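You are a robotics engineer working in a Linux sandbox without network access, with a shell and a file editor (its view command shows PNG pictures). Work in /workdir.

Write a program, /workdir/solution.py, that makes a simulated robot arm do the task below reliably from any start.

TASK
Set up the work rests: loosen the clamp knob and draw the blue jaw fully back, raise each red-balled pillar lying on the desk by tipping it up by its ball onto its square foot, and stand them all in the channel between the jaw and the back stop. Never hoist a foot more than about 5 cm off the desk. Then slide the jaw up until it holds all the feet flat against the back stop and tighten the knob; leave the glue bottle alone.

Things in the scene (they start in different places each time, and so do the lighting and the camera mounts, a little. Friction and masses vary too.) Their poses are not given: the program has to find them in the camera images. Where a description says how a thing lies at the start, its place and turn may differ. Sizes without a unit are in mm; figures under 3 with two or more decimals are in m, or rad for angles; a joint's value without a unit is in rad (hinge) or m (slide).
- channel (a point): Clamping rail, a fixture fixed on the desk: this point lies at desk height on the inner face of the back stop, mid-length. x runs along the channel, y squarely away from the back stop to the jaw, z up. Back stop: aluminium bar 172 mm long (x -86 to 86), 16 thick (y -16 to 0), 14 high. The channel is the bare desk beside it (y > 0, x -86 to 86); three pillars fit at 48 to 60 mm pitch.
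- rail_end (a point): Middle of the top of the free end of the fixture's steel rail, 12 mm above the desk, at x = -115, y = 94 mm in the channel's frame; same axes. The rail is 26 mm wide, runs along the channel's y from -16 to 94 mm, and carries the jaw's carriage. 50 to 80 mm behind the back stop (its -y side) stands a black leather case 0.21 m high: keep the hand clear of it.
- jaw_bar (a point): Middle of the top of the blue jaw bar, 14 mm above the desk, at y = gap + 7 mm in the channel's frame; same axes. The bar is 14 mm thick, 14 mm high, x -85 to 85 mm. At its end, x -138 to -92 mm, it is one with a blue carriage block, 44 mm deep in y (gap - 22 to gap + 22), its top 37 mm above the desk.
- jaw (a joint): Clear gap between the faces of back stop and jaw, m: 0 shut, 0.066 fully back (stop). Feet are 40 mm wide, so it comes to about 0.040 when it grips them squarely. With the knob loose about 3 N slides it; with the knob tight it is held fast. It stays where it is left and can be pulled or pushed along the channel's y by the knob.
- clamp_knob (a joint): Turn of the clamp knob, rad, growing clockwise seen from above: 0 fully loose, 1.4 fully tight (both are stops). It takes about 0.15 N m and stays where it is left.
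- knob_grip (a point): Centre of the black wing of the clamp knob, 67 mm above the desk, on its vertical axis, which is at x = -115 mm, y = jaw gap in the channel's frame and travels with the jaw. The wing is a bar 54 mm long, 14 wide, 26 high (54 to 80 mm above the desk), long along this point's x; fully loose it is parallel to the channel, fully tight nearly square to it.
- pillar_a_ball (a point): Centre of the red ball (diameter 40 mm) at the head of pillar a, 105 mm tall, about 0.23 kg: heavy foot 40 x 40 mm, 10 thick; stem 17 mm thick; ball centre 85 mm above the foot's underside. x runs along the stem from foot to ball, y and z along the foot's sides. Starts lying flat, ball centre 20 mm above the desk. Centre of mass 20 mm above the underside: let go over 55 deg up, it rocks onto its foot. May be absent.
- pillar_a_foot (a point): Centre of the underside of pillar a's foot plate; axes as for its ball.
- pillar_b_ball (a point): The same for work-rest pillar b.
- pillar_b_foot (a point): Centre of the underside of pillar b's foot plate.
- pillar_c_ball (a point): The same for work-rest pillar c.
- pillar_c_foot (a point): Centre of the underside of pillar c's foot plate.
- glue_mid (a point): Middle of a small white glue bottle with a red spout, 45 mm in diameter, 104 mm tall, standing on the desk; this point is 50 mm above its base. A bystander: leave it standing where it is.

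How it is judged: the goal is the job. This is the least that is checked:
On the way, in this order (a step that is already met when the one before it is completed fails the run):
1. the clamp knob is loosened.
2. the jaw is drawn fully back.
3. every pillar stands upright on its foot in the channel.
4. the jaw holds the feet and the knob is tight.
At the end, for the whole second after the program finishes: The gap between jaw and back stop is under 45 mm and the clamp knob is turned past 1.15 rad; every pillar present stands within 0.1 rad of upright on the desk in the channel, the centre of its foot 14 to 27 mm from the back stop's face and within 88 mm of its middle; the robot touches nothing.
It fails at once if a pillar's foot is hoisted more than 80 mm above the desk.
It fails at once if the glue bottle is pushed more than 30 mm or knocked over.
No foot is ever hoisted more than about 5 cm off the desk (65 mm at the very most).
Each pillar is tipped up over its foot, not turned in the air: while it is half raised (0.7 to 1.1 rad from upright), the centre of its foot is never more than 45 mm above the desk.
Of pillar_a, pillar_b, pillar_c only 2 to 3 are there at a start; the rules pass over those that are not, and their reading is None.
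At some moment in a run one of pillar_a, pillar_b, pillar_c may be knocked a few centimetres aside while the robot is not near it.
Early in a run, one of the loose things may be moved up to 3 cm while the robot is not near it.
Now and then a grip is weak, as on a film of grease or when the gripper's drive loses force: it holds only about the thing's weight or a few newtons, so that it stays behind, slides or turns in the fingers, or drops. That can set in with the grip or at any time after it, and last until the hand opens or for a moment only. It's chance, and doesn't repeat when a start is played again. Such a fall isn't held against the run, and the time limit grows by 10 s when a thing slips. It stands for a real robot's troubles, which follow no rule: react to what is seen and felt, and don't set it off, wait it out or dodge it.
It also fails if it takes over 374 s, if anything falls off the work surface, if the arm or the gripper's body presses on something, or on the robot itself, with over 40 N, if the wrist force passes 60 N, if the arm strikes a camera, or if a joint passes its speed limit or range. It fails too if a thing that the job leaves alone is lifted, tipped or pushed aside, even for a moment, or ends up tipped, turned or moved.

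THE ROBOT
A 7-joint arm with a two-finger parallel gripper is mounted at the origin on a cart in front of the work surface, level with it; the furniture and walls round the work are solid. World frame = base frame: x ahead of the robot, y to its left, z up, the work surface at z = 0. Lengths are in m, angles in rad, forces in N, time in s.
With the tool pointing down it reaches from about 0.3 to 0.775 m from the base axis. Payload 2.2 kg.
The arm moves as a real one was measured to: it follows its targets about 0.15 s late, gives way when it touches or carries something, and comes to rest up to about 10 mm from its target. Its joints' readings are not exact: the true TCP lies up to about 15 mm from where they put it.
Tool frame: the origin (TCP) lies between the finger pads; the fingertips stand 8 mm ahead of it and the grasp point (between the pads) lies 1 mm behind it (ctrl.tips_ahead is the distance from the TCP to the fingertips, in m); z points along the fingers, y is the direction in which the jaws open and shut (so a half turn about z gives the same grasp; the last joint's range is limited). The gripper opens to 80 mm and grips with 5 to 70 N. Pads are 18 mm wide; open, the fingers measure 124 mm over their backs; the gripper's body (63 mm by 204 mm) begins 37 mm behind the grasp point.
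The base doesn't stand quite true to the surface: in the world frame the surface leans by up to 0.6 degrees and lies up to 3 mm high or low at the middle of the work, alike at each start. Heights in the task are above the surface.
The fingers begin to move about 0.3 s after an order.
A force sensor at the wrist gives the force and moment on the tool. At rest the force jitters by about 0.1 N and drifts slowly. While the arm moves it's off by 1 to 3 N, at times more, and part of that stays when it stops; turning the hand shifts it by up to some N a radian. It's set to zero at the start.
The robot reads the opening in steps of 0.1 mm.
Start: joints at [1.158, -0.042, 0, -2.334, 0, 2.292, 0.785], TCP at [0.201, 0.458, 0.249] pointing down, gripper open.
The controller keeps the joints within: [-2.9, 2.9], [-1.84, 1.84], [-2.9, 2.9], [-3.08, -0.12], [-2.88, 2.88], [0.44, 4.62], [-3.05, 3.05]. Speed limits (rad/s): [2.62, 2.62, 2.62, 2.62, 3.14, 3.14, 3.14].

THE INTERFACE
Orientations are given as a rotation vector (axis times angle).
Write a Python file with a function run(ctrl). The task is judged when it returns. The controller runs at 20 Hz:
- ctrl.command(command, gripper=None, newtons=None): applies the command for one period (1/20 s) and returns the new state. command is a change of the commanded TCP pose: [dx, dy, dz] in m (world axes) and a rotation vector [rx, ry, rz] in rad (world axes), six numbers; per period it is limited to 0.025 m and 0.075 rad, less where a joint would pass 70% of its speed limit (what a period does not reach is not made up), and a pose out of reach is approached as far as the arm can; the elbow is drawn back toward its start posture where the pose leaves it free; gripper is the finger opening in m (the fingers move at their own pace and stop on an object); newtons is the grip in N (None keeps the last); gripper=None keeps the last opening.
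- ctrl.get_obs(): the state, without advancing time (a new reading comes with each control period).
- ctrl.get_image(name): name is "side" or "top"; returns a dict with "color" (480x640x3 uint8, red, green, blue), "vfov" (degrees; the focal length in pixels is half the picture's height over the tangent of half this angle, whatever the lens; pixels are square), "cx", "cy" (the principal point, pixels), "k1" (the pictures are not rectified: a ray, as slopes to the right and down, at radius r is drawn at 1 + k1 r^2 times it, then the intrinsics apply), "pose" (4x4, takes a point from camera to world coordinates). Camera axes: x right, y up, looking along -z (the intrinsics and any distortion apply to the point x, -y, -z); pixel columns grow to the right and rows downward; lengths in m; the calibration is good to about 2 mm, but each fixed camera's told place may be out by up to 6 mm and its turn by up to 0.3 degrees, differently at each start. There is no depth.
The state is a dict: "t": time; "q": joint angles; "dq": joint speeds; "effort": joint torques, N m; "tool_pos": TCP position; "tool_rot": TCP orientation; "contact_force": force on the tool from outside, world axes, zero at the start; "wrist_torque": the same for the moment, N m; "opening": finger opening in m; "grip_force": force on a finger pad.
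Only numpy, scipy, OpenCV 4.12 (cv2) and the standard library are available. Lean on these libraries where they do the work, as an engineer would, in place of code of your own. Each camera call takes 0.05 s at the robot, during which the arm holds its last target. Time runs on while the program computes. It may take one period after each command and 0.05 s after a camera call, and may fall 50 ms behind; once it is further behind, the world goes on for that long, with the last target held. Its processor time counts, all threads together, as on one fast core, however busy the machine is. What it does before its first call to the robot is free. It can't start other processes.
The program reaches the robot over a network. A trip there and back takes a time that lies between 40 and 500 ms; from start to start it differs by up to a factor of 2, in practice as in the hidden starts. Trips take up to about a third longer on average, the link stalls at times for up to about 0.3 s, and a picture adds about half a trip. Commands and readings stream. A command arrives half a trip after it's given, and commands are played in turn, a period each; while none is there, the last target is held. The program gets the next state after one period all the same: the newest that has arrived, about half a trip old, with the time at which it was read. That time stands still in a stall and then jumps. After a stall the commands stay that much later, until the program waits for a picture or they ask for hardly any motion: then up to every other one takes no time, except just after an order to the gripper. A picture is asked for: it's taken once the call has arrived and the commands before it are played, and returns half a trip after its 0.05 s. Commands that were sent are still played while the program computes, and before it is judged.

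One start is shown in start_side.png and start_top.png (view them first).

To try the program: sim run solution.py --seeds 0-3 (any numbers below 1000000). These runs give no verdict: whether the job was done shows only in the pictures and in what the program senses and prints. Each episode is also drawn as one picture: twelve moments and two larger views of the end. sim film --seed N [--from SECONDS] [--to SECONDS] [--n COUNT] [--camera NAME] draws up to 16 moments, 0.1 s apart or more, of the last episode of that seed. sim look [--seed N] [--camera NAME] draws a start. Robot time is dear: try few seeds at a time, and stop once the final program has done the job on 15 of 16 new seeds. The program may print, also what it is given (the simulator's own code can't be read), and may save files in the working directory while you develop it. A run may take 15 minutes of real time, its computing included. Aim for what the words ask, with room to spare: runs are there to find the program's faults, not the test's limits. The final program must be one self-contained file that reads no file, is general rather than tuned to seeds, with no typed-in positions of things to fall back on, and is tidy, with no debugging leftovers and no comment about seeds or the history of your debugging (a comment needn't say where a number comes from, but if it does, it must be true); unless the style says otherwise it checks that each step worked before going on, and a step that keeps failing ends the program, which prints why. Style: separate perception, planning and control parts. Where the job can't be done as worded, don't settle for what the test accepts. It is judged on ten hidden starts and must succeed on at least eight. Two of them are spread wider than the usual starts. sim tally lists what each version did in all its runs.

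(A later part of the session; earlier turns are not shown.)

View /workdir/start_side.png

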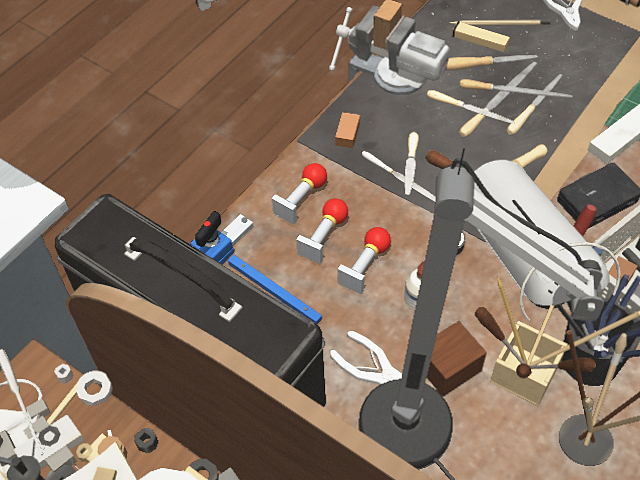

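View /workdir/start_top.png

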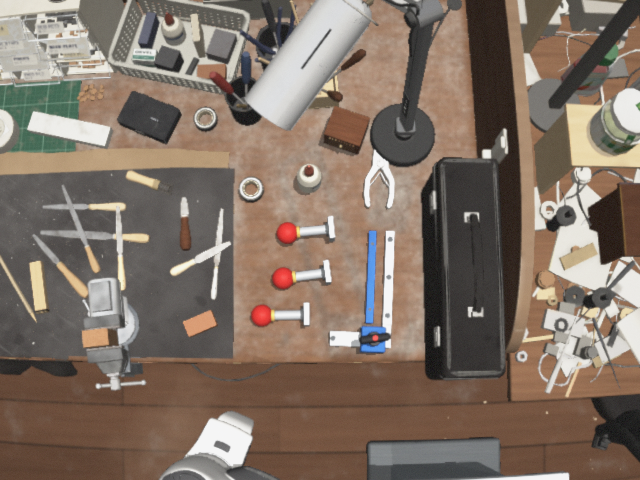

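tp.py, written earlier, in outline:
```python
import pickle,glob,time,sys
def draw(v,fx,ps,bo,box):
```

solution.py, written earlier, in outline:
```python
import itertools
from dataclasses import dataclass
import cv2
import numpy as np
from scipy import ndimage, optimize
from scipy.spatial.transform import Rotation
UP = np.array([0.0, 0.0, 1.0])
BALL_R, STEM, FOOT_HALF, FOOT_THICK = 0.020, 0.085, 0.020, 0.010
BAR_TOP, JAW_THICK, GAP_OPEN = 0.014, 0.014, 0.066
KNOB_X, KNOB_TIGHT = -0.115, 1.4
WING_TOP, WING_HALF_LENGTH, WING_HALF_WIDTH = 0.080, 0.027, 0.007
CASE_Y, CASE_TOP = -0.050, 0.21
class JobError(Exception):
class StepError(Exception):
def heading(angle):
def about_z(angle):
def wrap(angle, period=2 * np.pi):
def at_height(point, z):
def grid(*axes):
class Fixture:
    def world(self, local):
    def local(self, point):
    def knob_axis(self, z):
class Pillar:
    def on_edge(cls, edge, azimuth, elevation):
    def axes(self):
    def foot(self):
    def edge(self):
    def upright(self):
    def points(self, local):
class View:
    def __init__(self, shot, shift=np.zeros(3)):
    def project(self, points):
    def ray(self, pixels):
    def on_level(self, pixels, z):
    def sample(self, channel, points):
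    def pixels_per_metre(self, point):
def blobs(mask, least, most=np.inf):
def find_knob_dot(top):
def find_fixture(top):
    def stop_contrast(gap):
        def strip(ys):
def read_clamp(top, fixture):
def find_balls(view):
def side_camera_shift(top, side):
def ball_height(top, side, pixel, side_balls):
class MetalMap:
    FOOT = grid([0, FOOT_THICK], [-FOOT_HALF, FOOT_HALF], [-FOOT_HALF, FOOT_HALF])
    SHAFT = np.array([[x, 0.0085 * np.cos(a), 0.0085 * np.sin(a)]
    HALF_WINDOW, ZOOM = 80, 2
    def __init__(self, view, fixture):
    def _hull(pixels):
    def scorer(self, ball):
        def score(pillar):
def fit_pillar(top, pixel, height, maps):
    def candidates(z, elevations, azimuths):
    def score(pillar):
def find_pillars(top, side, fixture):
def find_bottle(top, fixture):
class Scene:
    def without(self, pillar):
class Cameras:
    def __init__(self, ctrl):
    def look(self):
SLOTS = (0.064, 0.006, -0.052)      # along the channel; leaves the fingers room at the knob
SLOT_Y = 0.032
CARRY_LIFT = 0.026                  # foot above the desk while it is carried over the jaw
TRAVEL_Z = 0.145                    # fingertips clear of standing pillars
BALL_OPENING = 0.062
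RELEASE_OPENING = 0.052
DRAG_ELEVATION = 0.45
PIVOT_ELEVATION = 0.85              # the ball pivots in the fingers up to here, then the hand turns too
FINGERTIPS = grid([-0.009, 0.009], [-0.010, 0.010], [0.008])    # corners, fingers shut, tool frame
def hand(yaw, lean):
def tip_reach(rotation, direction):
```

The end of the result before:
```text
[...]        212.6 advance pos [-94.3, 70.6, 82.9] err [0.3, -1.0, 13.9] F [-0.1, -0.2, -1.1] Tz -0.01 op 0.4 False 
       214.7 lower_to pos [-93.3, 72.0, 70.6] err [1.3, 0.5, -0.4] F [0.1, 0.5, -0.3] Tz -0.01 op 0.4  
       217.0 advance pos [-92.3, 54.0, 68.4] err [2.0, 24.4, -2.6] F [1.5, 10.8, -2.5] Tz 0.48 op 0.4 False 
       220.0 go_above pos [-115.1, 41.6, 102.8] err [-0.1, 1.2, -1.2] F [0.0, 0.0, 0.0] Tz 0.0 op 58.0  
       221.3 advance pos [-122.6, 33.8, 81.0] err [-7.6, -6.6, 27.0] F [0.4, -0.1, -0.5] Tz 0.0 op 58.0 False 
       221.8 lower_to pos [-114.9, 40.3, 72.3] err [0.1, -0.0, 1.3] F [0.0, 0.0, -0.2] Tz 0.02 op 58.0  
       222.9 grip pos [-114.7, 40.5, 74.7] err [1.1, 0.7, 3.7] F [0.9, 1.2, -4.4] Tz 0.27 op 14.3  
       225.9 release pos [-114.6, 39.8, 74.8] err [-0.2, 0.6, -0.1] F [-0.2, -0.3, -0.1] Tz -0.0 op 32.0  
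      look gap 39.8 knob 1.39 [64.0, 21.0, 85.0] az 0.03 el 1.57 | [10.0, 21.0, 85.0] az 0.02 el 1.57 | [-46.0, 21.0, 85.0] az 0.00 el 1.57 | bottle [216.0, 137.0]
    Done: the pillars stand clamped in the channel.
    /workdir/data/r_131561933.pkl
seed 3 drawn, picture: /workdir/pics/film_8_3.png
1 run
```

View /workdir/pics/film_8_3.png

```bash
cd /workdir; sim film --seed 3 --from 97.5 --to 103.5 --n 12 --camera side; cat > lg.py <<'E'
import pickle,sys,numpy as np
L,I=pickle.load(open(sys.argv[1],'rb')); a,b=float(sys.argv[2]),float(sys.argv[3]); k=int(sys.argv[4]) if len(sys.argv)>4 else 3
np.set_printoptions(suppress=True,linewidth=200)
for r in [r for r in L if a<=r[0]<=b][::k]: print(f"{r[0]:.2f}",(r[1]*1e3).round(1),(r[2]*1e3).round(1),'trim',(r[3]*1e3).round(1),'F',r[4].round(1),'T',r[5].round(2),round(r[6]*1e3,1),round(r[7],1),r[8].round(3))
E
python3 lg.py data/r_131561933.pkl 97 103; python3 lg.py data/r_131561933.pkl 105 115 5; python3 lg.py data/r_131561933.pkl 132.5 134.3 1
```

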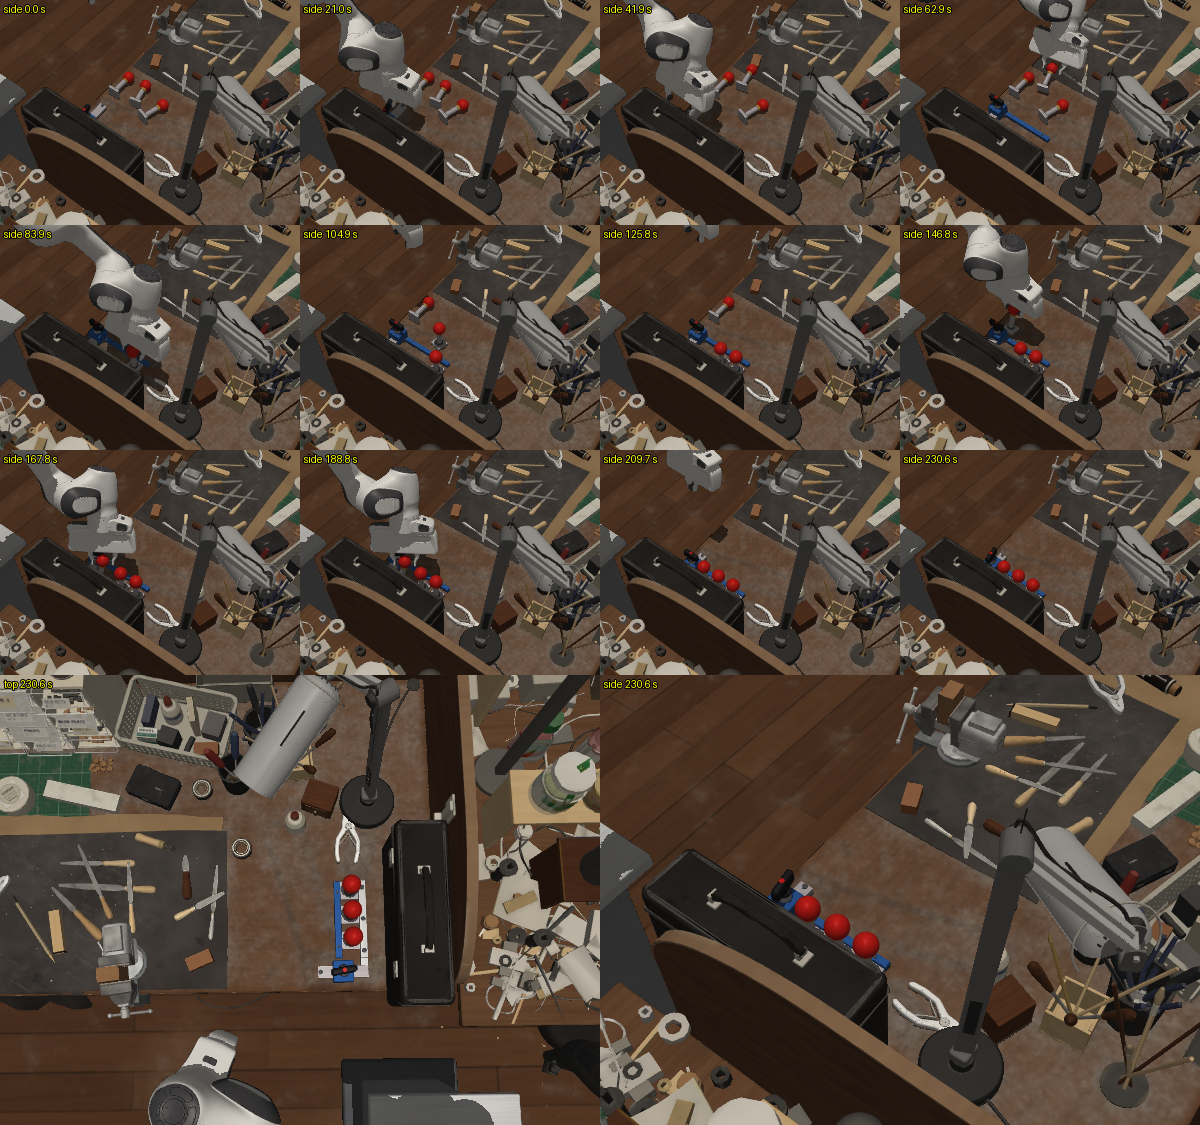

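```text
picture: /workdir/pics/part_0_3.png
97.05 [572.1 369.3  19.2] [573.2 370.1  18.8] trim [0.4 0.3 1.9] F [-0.1 -0.7 -0.6] T [ 0.79 -0.27  0.02] 59.2 0.0 [-0.005  0.006 -0.003]
97.20 [572.1 369.3  19.2] [573.2 370.   18.8] trim [0.4 0.3 1.9] F [-0.  -0.6 -0.6] T [ 0.8  -0.28  0.  ] 45.4 0.0 [-0.005  0.007 -0.003]
97.33 [572.1 369.3  19.2] [573.2 370.   18.8] trim [0.4 0.3 1.9] F [-0.1 -0.6 -0.9] T [ 0.82 -0.32  0.04] 39.3 10.0 [-0.004  0.007 -0.003]
97.48 [572.1 369.5  19.6] [573.2 370.   18.8] trim [0. 0. 0.] F [ 0.2 -0.3 -0.6] T [ 0.83 -0.33  0.05] 39.3 10.0 [-0.004  0.007 -0.003]
97.63 [571.7 372.2  24.5] [573.2 370.   18.8] trim [0. 0. 0.] F [ 0.3 -0.4 -0.5] T [ 0.84 -0.34  0.03] 39.3 10.0 [-0.004  0.007 -0.003]
97.80 [570.8 376.2  32.9] [573.2 370.   18.7] trim [0. 0. 0.] F [ 0.4 -0.7 -0.4] T [ 0.78 -0.35  0.08] 39.3 10.0 [-0.004  0.007 -0.003]
97.93 [569.5 379.8  42.2] [573.3 370.4  19.1] trim [0. 0. 0.] F [ 0.4 -1.1 -1.8] T [ 0.8  -0.29 -0.  ] 39.3 10.0 [-0.003  0.007 -0.004]
98.10 [568.1 382.2  49.8] [574.6 374.9  24.7] trim [0. 0. 0.] F [ 0.8 -0.6 -2.9] T [ 0.91 -0.33  0.02] 39.3 10.0 [ 0.007  0.    -0.002]
98.23 [567.2 383.1  53.9] [574.1 379.4  33. ] trim [0. 0. 0.] F [-0.2 -1.3 -1.5] T [ 0.91 -0.31  0.02] 39.3 10.0 [ 0.01  -0.002 -0.001]
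98.37 [566.9 382.3  55.3] [573.  383.1  40.7] trim [0. 0. 0.] F [ 0.  -0.8 -2. ] T [ 0.89 -0.29  0.02] 39.3 10.0 [ 0.011 -0.003 -0.   ]
98.55 [565.5 378.1  60.2] [572.2 385.5  47.5] trim [0. 0. 0.] F [ 0.2 -1.  -1.2] T [ 0.89 -0.29  0.  ] 39.3 10.0 [ 0.012 -0.004  0.   ]
98.67 [563.5 371.5  66.5] [572.2 385.8  48.7] trim [0. 0. 0.] F [ 0.2 -0.7 -2. ] T [ 0.9  -0.32  0.01] 39.3 10.0 [ 0.013 -0.004  0.   ]
98.84 [561.2 364.3  72.1] [571.  383.3  51.3] trim [0. 0. 0.] F [-0.1 -0.8 -2. ] T [ 0.95 -0.39  0.04] 39.3 10.0 [ 0.008  0.002 -0.003]
98.97 [559.5 359.   75.5] [569.9 379.2  57.1] trim [0. 0. 0.] F [ 0.  -0.8 -1.8] T [ 0.91 -0.33 -0.01] 39.3 10.0 [ 0.003  0.008 -0.008]
99.14 [559.  357.5  76.3] [568.6 372.2  65.6] trim [0. 0. 0.] F [ 0.4 -0.1 -2.1] T [ 0.9  -0.37  0.02] 39.3 10.0 [ 0.001  0.014 -0.013]
99.30 [558.3 355.3  77.5] [566.1 365.4  70.9] trim [0. 0. 0.] F [ 0.4 -0.5 -0.8] T [ 0.84 -0.43  0.07] 39.3 10.0 [-0.022  0.026 -0.016]
99.45 [556.9 350.7  79.7] [563.3 361.5  73.2] trim [0. 0. 0.] F [ 0.3 -0.6 -0.7] T [ 0.84 -0.41  0.03] 39.3 10.0 [-0.069  0.046 -0.016]
99.59 [554.8 344.3  82.2] [562.8 360.4  73.1] trim [0. 0. 0.] F [-0.3  0.4 -0.5] T [ 0.89 -0.24 -0.06] 39.3 10.0 [-0.125  0.062 -0.012]
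99.74 [552.4 336.6  84.4] [564.  358.   73.8] trim [0. 0. 0.] F [-0.3  0.4 -1.7] T [ 0.87 -0.19 -0.07] 39.3 10.0 [-0.179  0.069 -0.005]
99.90 [549.7 328.1  85.8] [566.  352.   76.6] trim [0. 0. 0.] F [-0.1  0.6 -0.7] T [ 0.83 -0.15 -0.05] 39.3 10.0 [-0.216  0.069 -0.002]
100.04 [547.  319.7  86.3] [567.1 343.2  79.4] trim [0. 0. 0.] F [-0.6 -0.1 -0.8] T [ 0.73 -0.16 -0.03] 39.3 10.0 [-0.237  0.074 -0.004]
100.20 [544.6 312.   86. ] [565.4 332.3  81.7] trim [0. 0. 0.] F [ 0.6 -0.6  1. ] T [ 0.55 -0.18  0.  ] 39.3 10.0 [-0.23   0.075 -0.006]
100.35 [542.6 305.7  85.2] [561.6 323.1  83.2] trim [0. 0. 0.] F [-0.2 -0.4  1.6] T [ 0.37 -0.15  0.01] 39.3 10.0 [-0.209  0.072 -0.005]
100.49 [541.3 301.5  84.4] [557.7 314.9  84.7] trim [0. 0. 0.] F [ 0.2 -0.8  4.4] T [ 0.23 -0.19  0.04] 39.3 10.0 [-0.175  0.064 -0.005]
100.62 [540.8 300.   84. ] [554.5 307.9  85.5] trim [0. 0. 0.] F [ 1.1 -1.2  3.9] T [ 0.06 -0.28  0.03] 39.3 10.0 [-0.126  0.05  -0.004]
100.77 [540.8 300.   84. ] [551.5 301.9  85.7] trim [0. 0. 0.] F [ 0.3 -0.9  4.7] T [-0.11 -0.29  0.03] 39.3 10.0 [-0.073  0.034 -0.004]
100.95 [540.8 300.   84. ] [548.  298.1  85.6] trim [0. 0. 0.] F [ 0.9 -1.6  4.5] T [-0.18 -0.23  0.02] 39.3 10.0 [-0.035  0.023 -0.003]
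101.10 [540.8 300.   84. ] [546.2 298.6  85.6] trim [0. 0. 0.] F [ 0.8 -1.4  4.2] T [-0.14 -0.22  0.02] 39.3 10.0 [-0.027  0.021 -0.002]
101.23 [540.8 300.   84. ] [545.7 299.6  85.6] trim [-1.2  0.2  0. ] F [ 1.  -1.   4.1] T [-0.14 -0.22  0.02] 39.3 10.0 [-0.025  0.02  -0.001]
101.40 [540.8 300.   84. ] [545.8 299.5  85.6] trim [-2.4  0.3  0. ] F [ 0.9 -1.1  4.3] T [-0.15 -0.17  0.01] 39.3 10.0 [-0.025  0.02  -0.001]
101.56 [540.8 300.   84. ] [545.6 299.8  85.6] trim [-3.6  0.4  0. ] F [ 1.5 -1.1  4.2] T [-0.2  -0.27  0.03] 39.3 10.0 [-0.021  0.016 -0.001]
101.70 [540.8 300.   84. ] [544.7 299.9  85.6] trim [-4.7  0.5  0. ] F [ 1.2 -1.5  4.7] T [-0.21 -0.22  0.02] 39.3 10.0 [-0.016  0.012 -0.001]
101.84 [540.8 300.   84. ] [543.4 300.   85.6] trim [-5.5  0.5  0. ] F [ 1.4 -1.3  4.9] T [-0.21 -0.21  0.  ] 39.3 10.0 [-0.01   0.008 -0.001]
101.98 [540.8 300.   84. ] [542.2 300.   85.6] trim [-5.7  0.5  0. ] F [ 1.4 -1.8  4.7] T [-0.2  -0.19  0.01] 39.3 10.0 [-0.005  0.004 -0.001]
102.15 [540.8 300.   84. ] [541.  300.   85.5] trim [-5.7  0.5  0. ] F [ 1.  -1.4  4.1] T [-0.2  -0.18  0.01] 39.3 10.0 [-0.001  0.001 -0.   ]
102.30 [540.8 300.   84. ] [540.2 299.9  85.5] trim [-5.7  0.5  0. ] F [ 1.  -1.5  4.2] T [-0.2  -0.17  0.  ] 39.3 10.0 [ 0.002 -0.    -0.   ]
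102.45 [540.8 300.   84. ] [537.9 299.4  83.6] trim [-5.7  0.5  0. ] F [ 0.  -0.5 -0.4] T [-0.03  0.02  0.  ] 46.2 0.0 [0.001 0.004 0.   ]
102.59 [540.8 300.   84. ] [535.6 299.7  81.9] trim [-5.7  0.5  0. ] F [ 0.  -0.2 -0.7] T [-0.01  0.01 -0.01] 59.3 0.0 [0.001 0.007 0.002]
102.75 [540.8 300.   84. ] [535.8 299.6  81.9] trim [-5.7  0.5  0. ] F [ 0.2 -0.5 -0.6] T [-0.02 -0.02  0.01] 61.9 0.0 [0.001 0.006 0.002]
102.90 [540.8 300.   84. ] [535.9 299.5  81.9] trim [-5.7  0.5  0. ] F [ 0.  -0.4 -0.5] T [-0.02 -0.02 -0.  ] 62.0 0.0 [0.002 0.006 0.001]
105.04 [201.2 456.8 248.3] [248.9 444.7 228.7] trim [0. 0. 0.] F [-0.5  2.3 -1. ] T [-0.01  0.05 -0.  ] 62.0 0.0 [0.016 0.004 0.041]
106.22 [200.9 457.  248.4] [202.7 461.7 245.3] trim [0. 0. 0.] F [-0.2  0.7 -0.6] T [-0.03 -0.    0.01] 62.0 0.0 [ 0.013 -0.001  0.011]
106.48 [220.7 447.1 242.3] [202.8 461.7 245.3] trim [0. 0. 0.] F [-0.5  0.8 -1. ] T [-0.01  0.02  0.01] 62.0 0.0 [ 0.043 -0.001 -0.035]
106.73 [262.5 426.1 229.2] [212.7 454.1 244. ] trim [0. 0. 0.] F [-1.3  1.2 -1.7] T [ 0.04  0.06 -0.02] 62.0 0.0 [ 0.094 -0.    -0.132]
106.98 [318.5 398.1 211.8] [245.1 431.8 234.8] trim [0. 0. 0.] F [-1.8 -0.5  0. ] T [ 0.06  0.05 -0.  ] 62.0 0.0 [ 0.137 -0.007 -0.197]
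107.23 [380.8 366.9 192.4] [296.6 404.5 218.7] trim [0. 0. 0.] F [-1.1 -2.3 -4.4] T [ 0.16  0.01 -0.  ] 62.0 0.0 [ 0.162 -0.012 -0.23 ]
107.48 [441.5 336.5 173.6] [355.2 375.  200.1] trim [0. 0. 0.] F [-0.9  0.5 -1.1] T [0.28 0.06 0.01] 62.0 0.0 [ 0.17  -0.015 -0.235]
107.73 [492.8 310.8 157.6] [416.7 343.7 180.5] trim [0. 0. 0.] F [-0.5  0.  -0.8] T [0.39 0.08 0.01] 62.0 0.0 [ 0.157 -0.016 -0.209]
107.99 [526.7 293.8 147. ] [472.8 315.8 162. ] trim [0. 0. 0.] F [-0.4 -1.5 -1.3] T [0.49 0.14 0.01] 62.0 0.0 [ 0.122 -0.014 -0.152]
108.22 [536.1 289.1 144.1] [510.5 297.5 149.8] trim [0. 0. 0.] F [-0.6  0.5 -1.3] T [0.54 0.16 0.02] 62.0 0.0 [ 0.073 -0.009 -0.081]
108.47 [536.1 289.1 144.1] [530.5 289.8 142.9] trim [0. 0. 0.] F [-0.1  0.4 -1.5] T [0.58 0.19 0.03] 62.0 0.0 [ 0.037 -0.005 -0.028]
108.64 [536.1 289.1 144.1] [532.5 290.6 142.5] trim [ 0.6 -0.2  0.3] F [-0.4  0.8 -0.4] T [ 0.58  0.25 -0.01] 62.0 0.0 [ 0.035 -0.003 -0.019]
108.98 [536.1 289.1 144.1] [532.9 290.5 142.9] trim [ 1.4 -0.6  0.6] F [-0.1  0.7 -1. ] T [0.61 0.24 0.01] 62.0 0.0 [ 0.034 -0.002 -0.016]
109.23 [536.1 289.1 144.1] [533.4 290.1 143.2] trim [ 2.6 -1.1  1. ] F [-0.4  1.1 -0.8] T [ 0.6   0.25 -0.01] 62.0 0.0 [ 0.033 -0.002 -0.013]
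109.48 [536.1 289.1 144.1] [533.9 289.8 143.8] trim [ 3.7 -1.5  1.3] F [-0.1  0.8 -0.8] T [0.6  0.23 0.01] 62.0 0.0 [ 0.027 -0.001 -0.008]
109.73 [536.1 289.1 138.1] [534.9 289.5 144. ] trim [ 4.4 -1.7  1.4] F [-0.2  0.2 -0. ] T [0.61 0.25 0.  ] 62.0 0.0 [ 0.015  0.001 -0.003]
109.98 [536.1 289.1 128.1] [536.  289.2 144. ] trim [ 4.6 -1.7  1.4] F [ 0.2 -0.2  0.1] T [0.63 0.25 0.01] 62.0 0.0 [0.003 0.001 0.002]
110.23 [536.1 289.1 118.1] [535.4 288.1 137.1] trim [ 4.7 -1.7  1.4] F [-0.3 -0.5  0.4] T [ 0.65  0.24 -0.  ] 62.0 0.0 [-0.009  0.007  0.004]
110.48 [536.1 289.1 108.1] [534.9 286.8 127. ] trim [ 4.9 -1.3  1.4] F [0.5 0.2 0.4] T [ 0.68  0.22 -0.  ] 62.0 0.0 [-0.023  0.015  0.005]
110.73 [536.1 289.1  98.1] [534.2 285.6 118.6] trim [ 5.3 -0.6  1.4] F [0.6 0.2 0.3] T [ 0.68  0.21 -0.01] 62.0 0.0 [-0.035  0.022  0.006]
110.98 [536.1 289.1  88.1] [534.7 285.5 109.1] trim [5.7 0.3 1.4] F [-0.3 -0.9  0.3] T [ 0.69  0.21 -0.  ] 62.0 0.0 [-0.037  0.024  0.012]
111.20 [536.1 289.1  80.1] [535.4 286.  100.6] trim [6.  1.  1.4] F [-0.4  0.3  0.1] T [ 0.68  0.23 -0.  ] 62.0 0.0 [-0.033  0.021  0.014]
111.48 [536.1 289.1  84.1] [536.2 287.   89.5] trim [6.  1.3 1.4] F [0.3 0.1 0.4] T [0.68 0.24 0.01] 62.0 0.0 [-0.025  0.014  0.014]
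111.72 [536.1 289.1  84.1] [536.8 287.6  82.4] trim [6.  1.3 1.4] F [-0.1  0.5  0.5] T [0.73 0.23 0.02] 62.0 0.0 [-0.02   0.008  0.012]
111.97 [536.1 289.1  84.1] [540.  289.2  84.8] trim [5.3 1.5 1.7] F [-0.  -0.1 -0.2] T [0.66 0.22 0.02] 62.0 0.0 [-0.018 -0.001  0.013]
112.23 [536.1 289.1  84.1] [540.2 289.3  85.2] trim [3.7 1.5 1.4] F [ 0.  -0.  -0.1] T [0.67 0.27 0.01] 62.0 0.0 [-0.019 -0.003  0.013]
112.47 [536.1 289.1  84.1] [540.3 289.3  85.5] trim [2.4 1.4 1. ] F [-0.3 -0.  -0.1] T [0.67 0.26 0.01] 62.0 0.0 [-0.02  -0.004  0.013]
112.72 [536.1 289.1  84.1] [540.1 289.6  85.4] trim [0.7 1.3 0.4] F [-0.2  0.1 -0.1] T [ 0.66  0.26 -0.  ] 62.0 0.0 [-0.018 -0.005  0.009]
112.97 [536.1 289.1  84.1] [539.5 289.9  84.9] trim [-0.8  1.  -0. ] F [-0.1 -0.   0.1] T [0.65 0.26 0.02] 62.0 0.0 [-0.014 -0.004  0.004]
113.22 [536.1 289.1  84.1] [538.5 290.   83.4] trim [-1.9  0.7 -0.1] F [ 0.   0.1 -0.1] T [0.65 0.25 0.  ] 62.0 0.0 [-0.008 -0.002  0.   ]
113.48 [536.1 289.1  84.1] [537.6 289.9  82.1] trim [-2.7  0.3  0.4] F [0.1 0.1 0.1] T [ 0.65  0.26 -0.01] 62.0 0.0 [-0.002 -0.001 -0.003]
113.73 [536.1 289.1  84.1] [537.1 289.9  81.2] trim [-3.3  0.   1.3] F [ 0.3 -0.2 -0.1] T [ 0.65  0.24 -0.01] 62.0 0.0 [ 0.001 -0.    -0.004]
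113.98 [536.1 289.1  84.1] [536.9 289.8  81.1] trim [-3.3 -0.   1.6] F [-0.1 -0.1  0.1] T [0.65 0.23 0.01] 62.0 0.0 [ 0.003 -0.001 -0.005]
114.21 [536.1 289.1  84.1] [536.5 289.6  82.1] trim [-3.3 -0.   1.6] F [-0.4  0.1 -0.1] T [0.63 0.25 0.  ] 62.0 0.0 [ 0.003 -0.001 -0.005]
114.47 [536.1 289.1  84.1] [536.2 289.4  82.5] trim [-3.3 -0.   1.6] F [-0.1  0.  -0. ] T [0.64 0.24 0.  ] 57.3 0.0 [ 0.003 -0.001 -0.005]
114.73 [536.1 289.1  84.1] [536.2 289.3  82.5] trim [-3.3 -0.   1.6] F [-0.1  0.1 -0.3] T [0.67 0.26 0.02] 38.8 30.0 [ 0.004 -0.002 -0.005]
114.84 [536.1 289.1  86.8] [536.2 289.4  82.5] trim [0. 0. 4.] F [ 0.   0.1 -0.2] T [0.66 0.24 0.02] 38.8 30.0 [ 0.004 -0.002 -0.005]
132.51 [409.6 395.3  19.2] [411.  397.   19.8] trim [-0.8  0.6  0.4] F [ 0.1 -0.2 -0.3] T [ 0.83 -0.02  0.01] 62.0 0.0 [-0.005  0.002 -0.002]
132.53 [409.6 395.3  19.2] [411.  397.   19.8] trim [-0.9  0.5  0.3] F [-0.2 -0.3 -0.4] T [ 0.83 -0.03  0.01] 62.0 0.0 [-0.006  0.002 -0.002]
132.57 [409.6 395.3  19.2] [410.9 396.9  19.8] trim [-1.   0.4  0.3] F [-0.  -0.1 -0. ] T [ 0.84 -0.03  0.  ] 62.0 0.0 [-0.006  0.002 -0.002]
132.66 [409.6 395.3  19.2] [410.8 396.7  19.6] trim [-1.1  0.2  0.2] F [ 0.1 -0.  -0.2] T [ 0.84 -0.01  0.01] 62.0 0.0 [-0.006  0.002 -0.002]
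132.71 [409.6 395.3  19.2] [410.6 396.5  19.5] trim [-1.2  0.1  0.2] F [-0.2 -0.1 -0.5] T [ 0.85 -0.01  0.01] 62.0 0.0 [-0.007  0.002 -0.002]
132.76 [409.6 395.3  19.2] [410.5 396.4  19.4] trim [-1.3  0.   0.2] F [-0.   0.  -0.5] T [ 0.84 -0.01  0.01] 62.0 0.0 [-0.007  0.002 -0.002]
132.80 [409.6 395.3  19.2] [410.5 396.4  19.4] trim [-1.4 -0.1  0.2] F [-0.1 -0.1  0.3] T [ 0.84 -0.02 -0.01] 62.0 0.0 [-0.007  0.002 -0.002]
132.86 [409.6 395.3  19.2] [410.4 396.3  19.4] trim [-1.4 -0.1  0.2] F [-0.1 -0.1  0.2] T [ 0.84 -0.01  0.01] 62.0 0.0 [-0.007  0.002 -0.002]
132.89 [409.6 395.3  19.2] [410.4 396.3  19.4] trim [-1.4 -0.1  0.2] F [-0.1  0.2  0.3] T [ 0.84 -0.02  0.01] 62.0 0.0 [-0.007  0.002 -0.002]
132.96 [409.6 395.3  19.2] [410.4 396.2  19.3] trim [-1.4 -0.1  0.2] F [-0.2 -0.   0.1] T [ 0.84 -0.02  0.  ] 62.0 0.0 [-0.008  0.002 -0.002]
133.00 [409.6 395.3  19.2] [410.3 396.1  19.3] trim [-1.4 -0.1  0.2] F [-0.3  0.2  0.1] T [ 0.83 -0.01 -0.  ] 62.0 0.0 [-0.008  0.002 -0.002]
133.06 [409.6 395.3  19.2] [410.1 395.9  19.2] trim [-1.4 -0.1  0.2] F [-0.1 -0.   0.1] T [ 0.84 -0.03  0.01] 62.0 0.0 [-0.008  0.003 -0.002]
133.09 [409.6 395.3  19.2] [410.1 395.8  19.1] trim [-1.4 -0.1  0.2] F [-0.2 -0.1  0.1] T [ 0.85 -0.01  0.01] 62.0 0.0 [-0.009  0.003 -0.002]
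133.15 [409.6 395.3  19.2] [409.9 395.5  19. ] trim [-1.4 -0.1  0.2] F [-0.3 -0.2  0. ] T [ 0.85 -0.01  0.  ] 62.0 0.0 [-0.009  0.003 -0.002]
133.21 [409.6 395.3  19.2] [409.8 395.4  18.8] trim [-1.4 -0.1  0.2] F [-0.2 -0.2  0.1] T [ 0.84 -0.01  0.01] 62.0 0.0 [-0.009  0.003 -0.002]
133.26 [409.6 395.3  19.2] [409.8 395.4  18.7] trim [-1.4 -0.1  0.2] F [ 0.1  0.1 -0. ] T [ 0.84 -0.02  0.  ] 62.0 0.0 [-0.009  0.003 -0.002]
133.31 [409.6 395.3  19.2] [409.8 395.3  18.6] trim [-1.4 -0.1  0.2] F [-0.1  0.  -0. ] T [ 0.85 -0.02  0.01] 62.0 0.0 [-0.009  0.003 -0.002]
133.36 [409.6 395.3  19.2] [409.7 395.3  18.5] trim [-1.4 -0.1  0.2] F [ 0.  -0.1  0.1] T [ 0.84 -0.01  0.01] 62.0 0.0 [-0.009  0.003 -0.002]
133.40 [409.6 395.3  19.2] [409.7 395.2  18.5] trim [-1.4 -0.1  0.2] F [-0.1  0.   0.1] T [ 0.84 -0.03  0.  ] 62.0 0.0 [-0.009  0.003 -0.002]
133.43 [409.7 395.2  18.5] [409.7 395.3  18.5] trim [0. 0. 0.] F [-0.1  0.1  0.2] T [ 0.85 -0.02 -0.  ] 61.6 0.0 [ 0. -0.  0.]
133.51 [409.7 395.2  18.5] [409.8 395.3  18.5] trim [0. 0. 0.] F [0.  0.2 0. ] T [ 0.84 -0.01  0.01] 55.8 0.0 [ 0. -0.  0.]
133.56 [409.7 395.2  18.5] [409.8 395.3  18.5] trim [0. 0. 0.] F [-0.2  0.1  0.2] T [ 0.84 -0.01  0.01] 51.2 0.0 [ 0. -0.  0.]
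133.61 [409.7 395.2  18.5] [409.8 395.3  18.5] trim [0. 0. 0.] F [-0.2  0.   0.1] T [ 0.84 -0.01  0.  ] 46.2 0.0 [ 0. -0.  0.]
133.65 [409.7 395.2  18.5] [409.8 395.3  18.5] trim [0. 0. 0.] F [0.1 0.2 0.3] T [ 0.85 -0.03  0.02] 42.1 0.0 [ 0. -0.  0.]
133.69 [409.7 395.2  18.5] [409.9 395.3  18.6] trim [0. 0. 0.] F [ 0.  -0.   0.1] T [ 0.87 -0.03  0.03] 39.3 10.0 [ 0. -0.  0.]
133.75 [409.7 395.2  18.5] [409.9 395.3  18.6] trim [0. 0. 0.] F [-0.1  0.2  0. ] T [ 0.87 -0.03  0.03] 39.3 10.0 [ 0. -0.  0.]
133.79 [409.7 395.2  18.5] [409.8 395.3  18.6] trim [0. 0. 0.] F [0. 0. 0.] T [ 0.87 -0.03  0.02] 39.3 10.0 [ 0. -0.  0.]
133.84 [409.7 395.2  18.5] [409.9 395.3  18.6] trim [0. 0. 0.] F [-0.2  0.2 -0. ] T [ 0.89 -0.01  0.02] 39.3 10.0 [ 0. -0.  0.]
133.91 [409.7 395.2  18.5] [410.  395.2  18.6] trim [0. 0. 0.] F [ 0.   0.3 -0.3] T [ 0.94  0.02 -0.03] 39.3 10.0 [ 0.    -0.001 -0.   ]
133.96 [409.7 395.2  18.5] [410.2 395.1  18.7] trim [0. 0. 0.] F [-0.3  0.2 -0.4] T [ 0.94  0.02 -0.03] 39.3 10.0 [ 0.    -0.001 -0.001]
134.00 [409.7 395.2  18.5] [410.3 395.   18.8] trim [0. 0. 0.] F [-0.1  0.2 -0.2] T [ 0.93  0.01 -0.02] 39.3 10.0 [ 0.    -0.001 -0.002]
134.03 [409.7 395.2  18.5] [410.3 394.9  18.8] trim [0. 0. 0.] F [-0.1  0.3 -0.1] T [ 0.93  0.03 -0.03] 39.3 10.0 [ 0.    -0.001 -0.002]
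134.07 [409.7 395.2  18.5] [410.4 394.9  18.9] trim [0. 0. 0.] F [-0.   0.2 -0.2] T [ 0.94  0.   -0.02] 39.3 10.0 [ 0.    -0.002 -0.002]
134.16 [409.7 395.2  19.4] [410.4 394.9  18.9] trim [0. 0. 0.] F [-0.3  0.   0.2] T [ 0.86 -0.02 -0.01] 41.5 0.0 [-0.    -0.002 -0.002]
134.21 [409.7 395.2  21.9] [410.5 394.8  19. ] trim [0. 0. 0.] F [ 0.1 -0.3  0.1] T [ 0.84 -0.01 -0.01] 45.5 0.0 [-0.    -0.002 -0.002]
134.25 [409.7 395.2  26. ] [410.6 394.8  19. ] trim [0. 0. 0.] F [-0.1 -0.1  0.3] T [ 0.83 -0.02  0.  ] 49.3 0.0 [-0.    -0.002 -0.002]
```

View /workdir/pics/part_0_3.png

```bash
cd /workdir; cat > sh.py <<'E'
import sys,pickle
from tp import draw
from solution import *
import solution
L,I=pickle.load(open(sys.argv[1],'rb')); ks=[int(a) for a in sys.argv[2:]]
class C:
    def get_image(s,n): return s.d[n]
c=C(); cam=Cameras(c); c.d=I[0]; cam.look(); out=[]
for k in ks:
    c.d=I[k]; s=cam.look(); fx=s.fixture
    print(k,[((fx.local(p.ball)*1e3).round().tolist(),round(p.azimuth-fx.yaw,2),round(p.elevation,2)) for p in s.pillars])
    t,sd=View(c.d['top']),View(c.d['side'],cam.side_shift)
    out.append(np.hstack([draw(t,fx,s.pillars,s.bottle,(190,380,230,440)),draw(sd,fx,s.pillars,s.bottle,(130,320,170,430))]))
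cv2.imwrite('m.png',np.vstack(out))
E
python3 sh.py data/r_131561933.pkl 10 11 12
```

View /workdir/m.png

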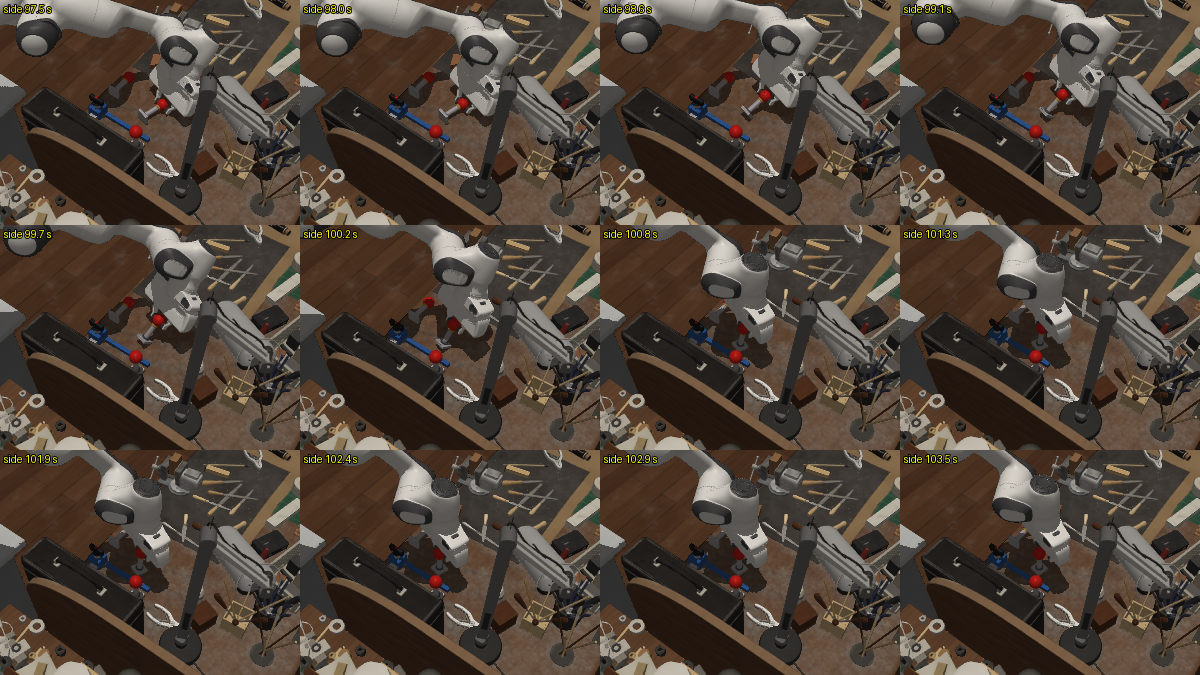

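```text
10 [([-55.0, 49.0, 88.0], 1.59, np.float64(1.23)), ([64.0, 34.0, 85.0], -0.01, 1.57), ([10.0, 31.0, 85.0], -0.0, 1.57)]
11 [([64.0, 34.0, 85.0], -0.03, 1.57), ([10.0, 31.0, 85.0], -0.01, 1.57), ([-47.0, 28.0, 85.0], 1.39, 1.57)]
12 [([64.0, 21.0, 85.0], 0.04, 1.57), ([10.0, 21.0, 85.0], 0.01, 1.57), ([-46.0, 21.0, 85.0], 0.01, 1.57)]
```

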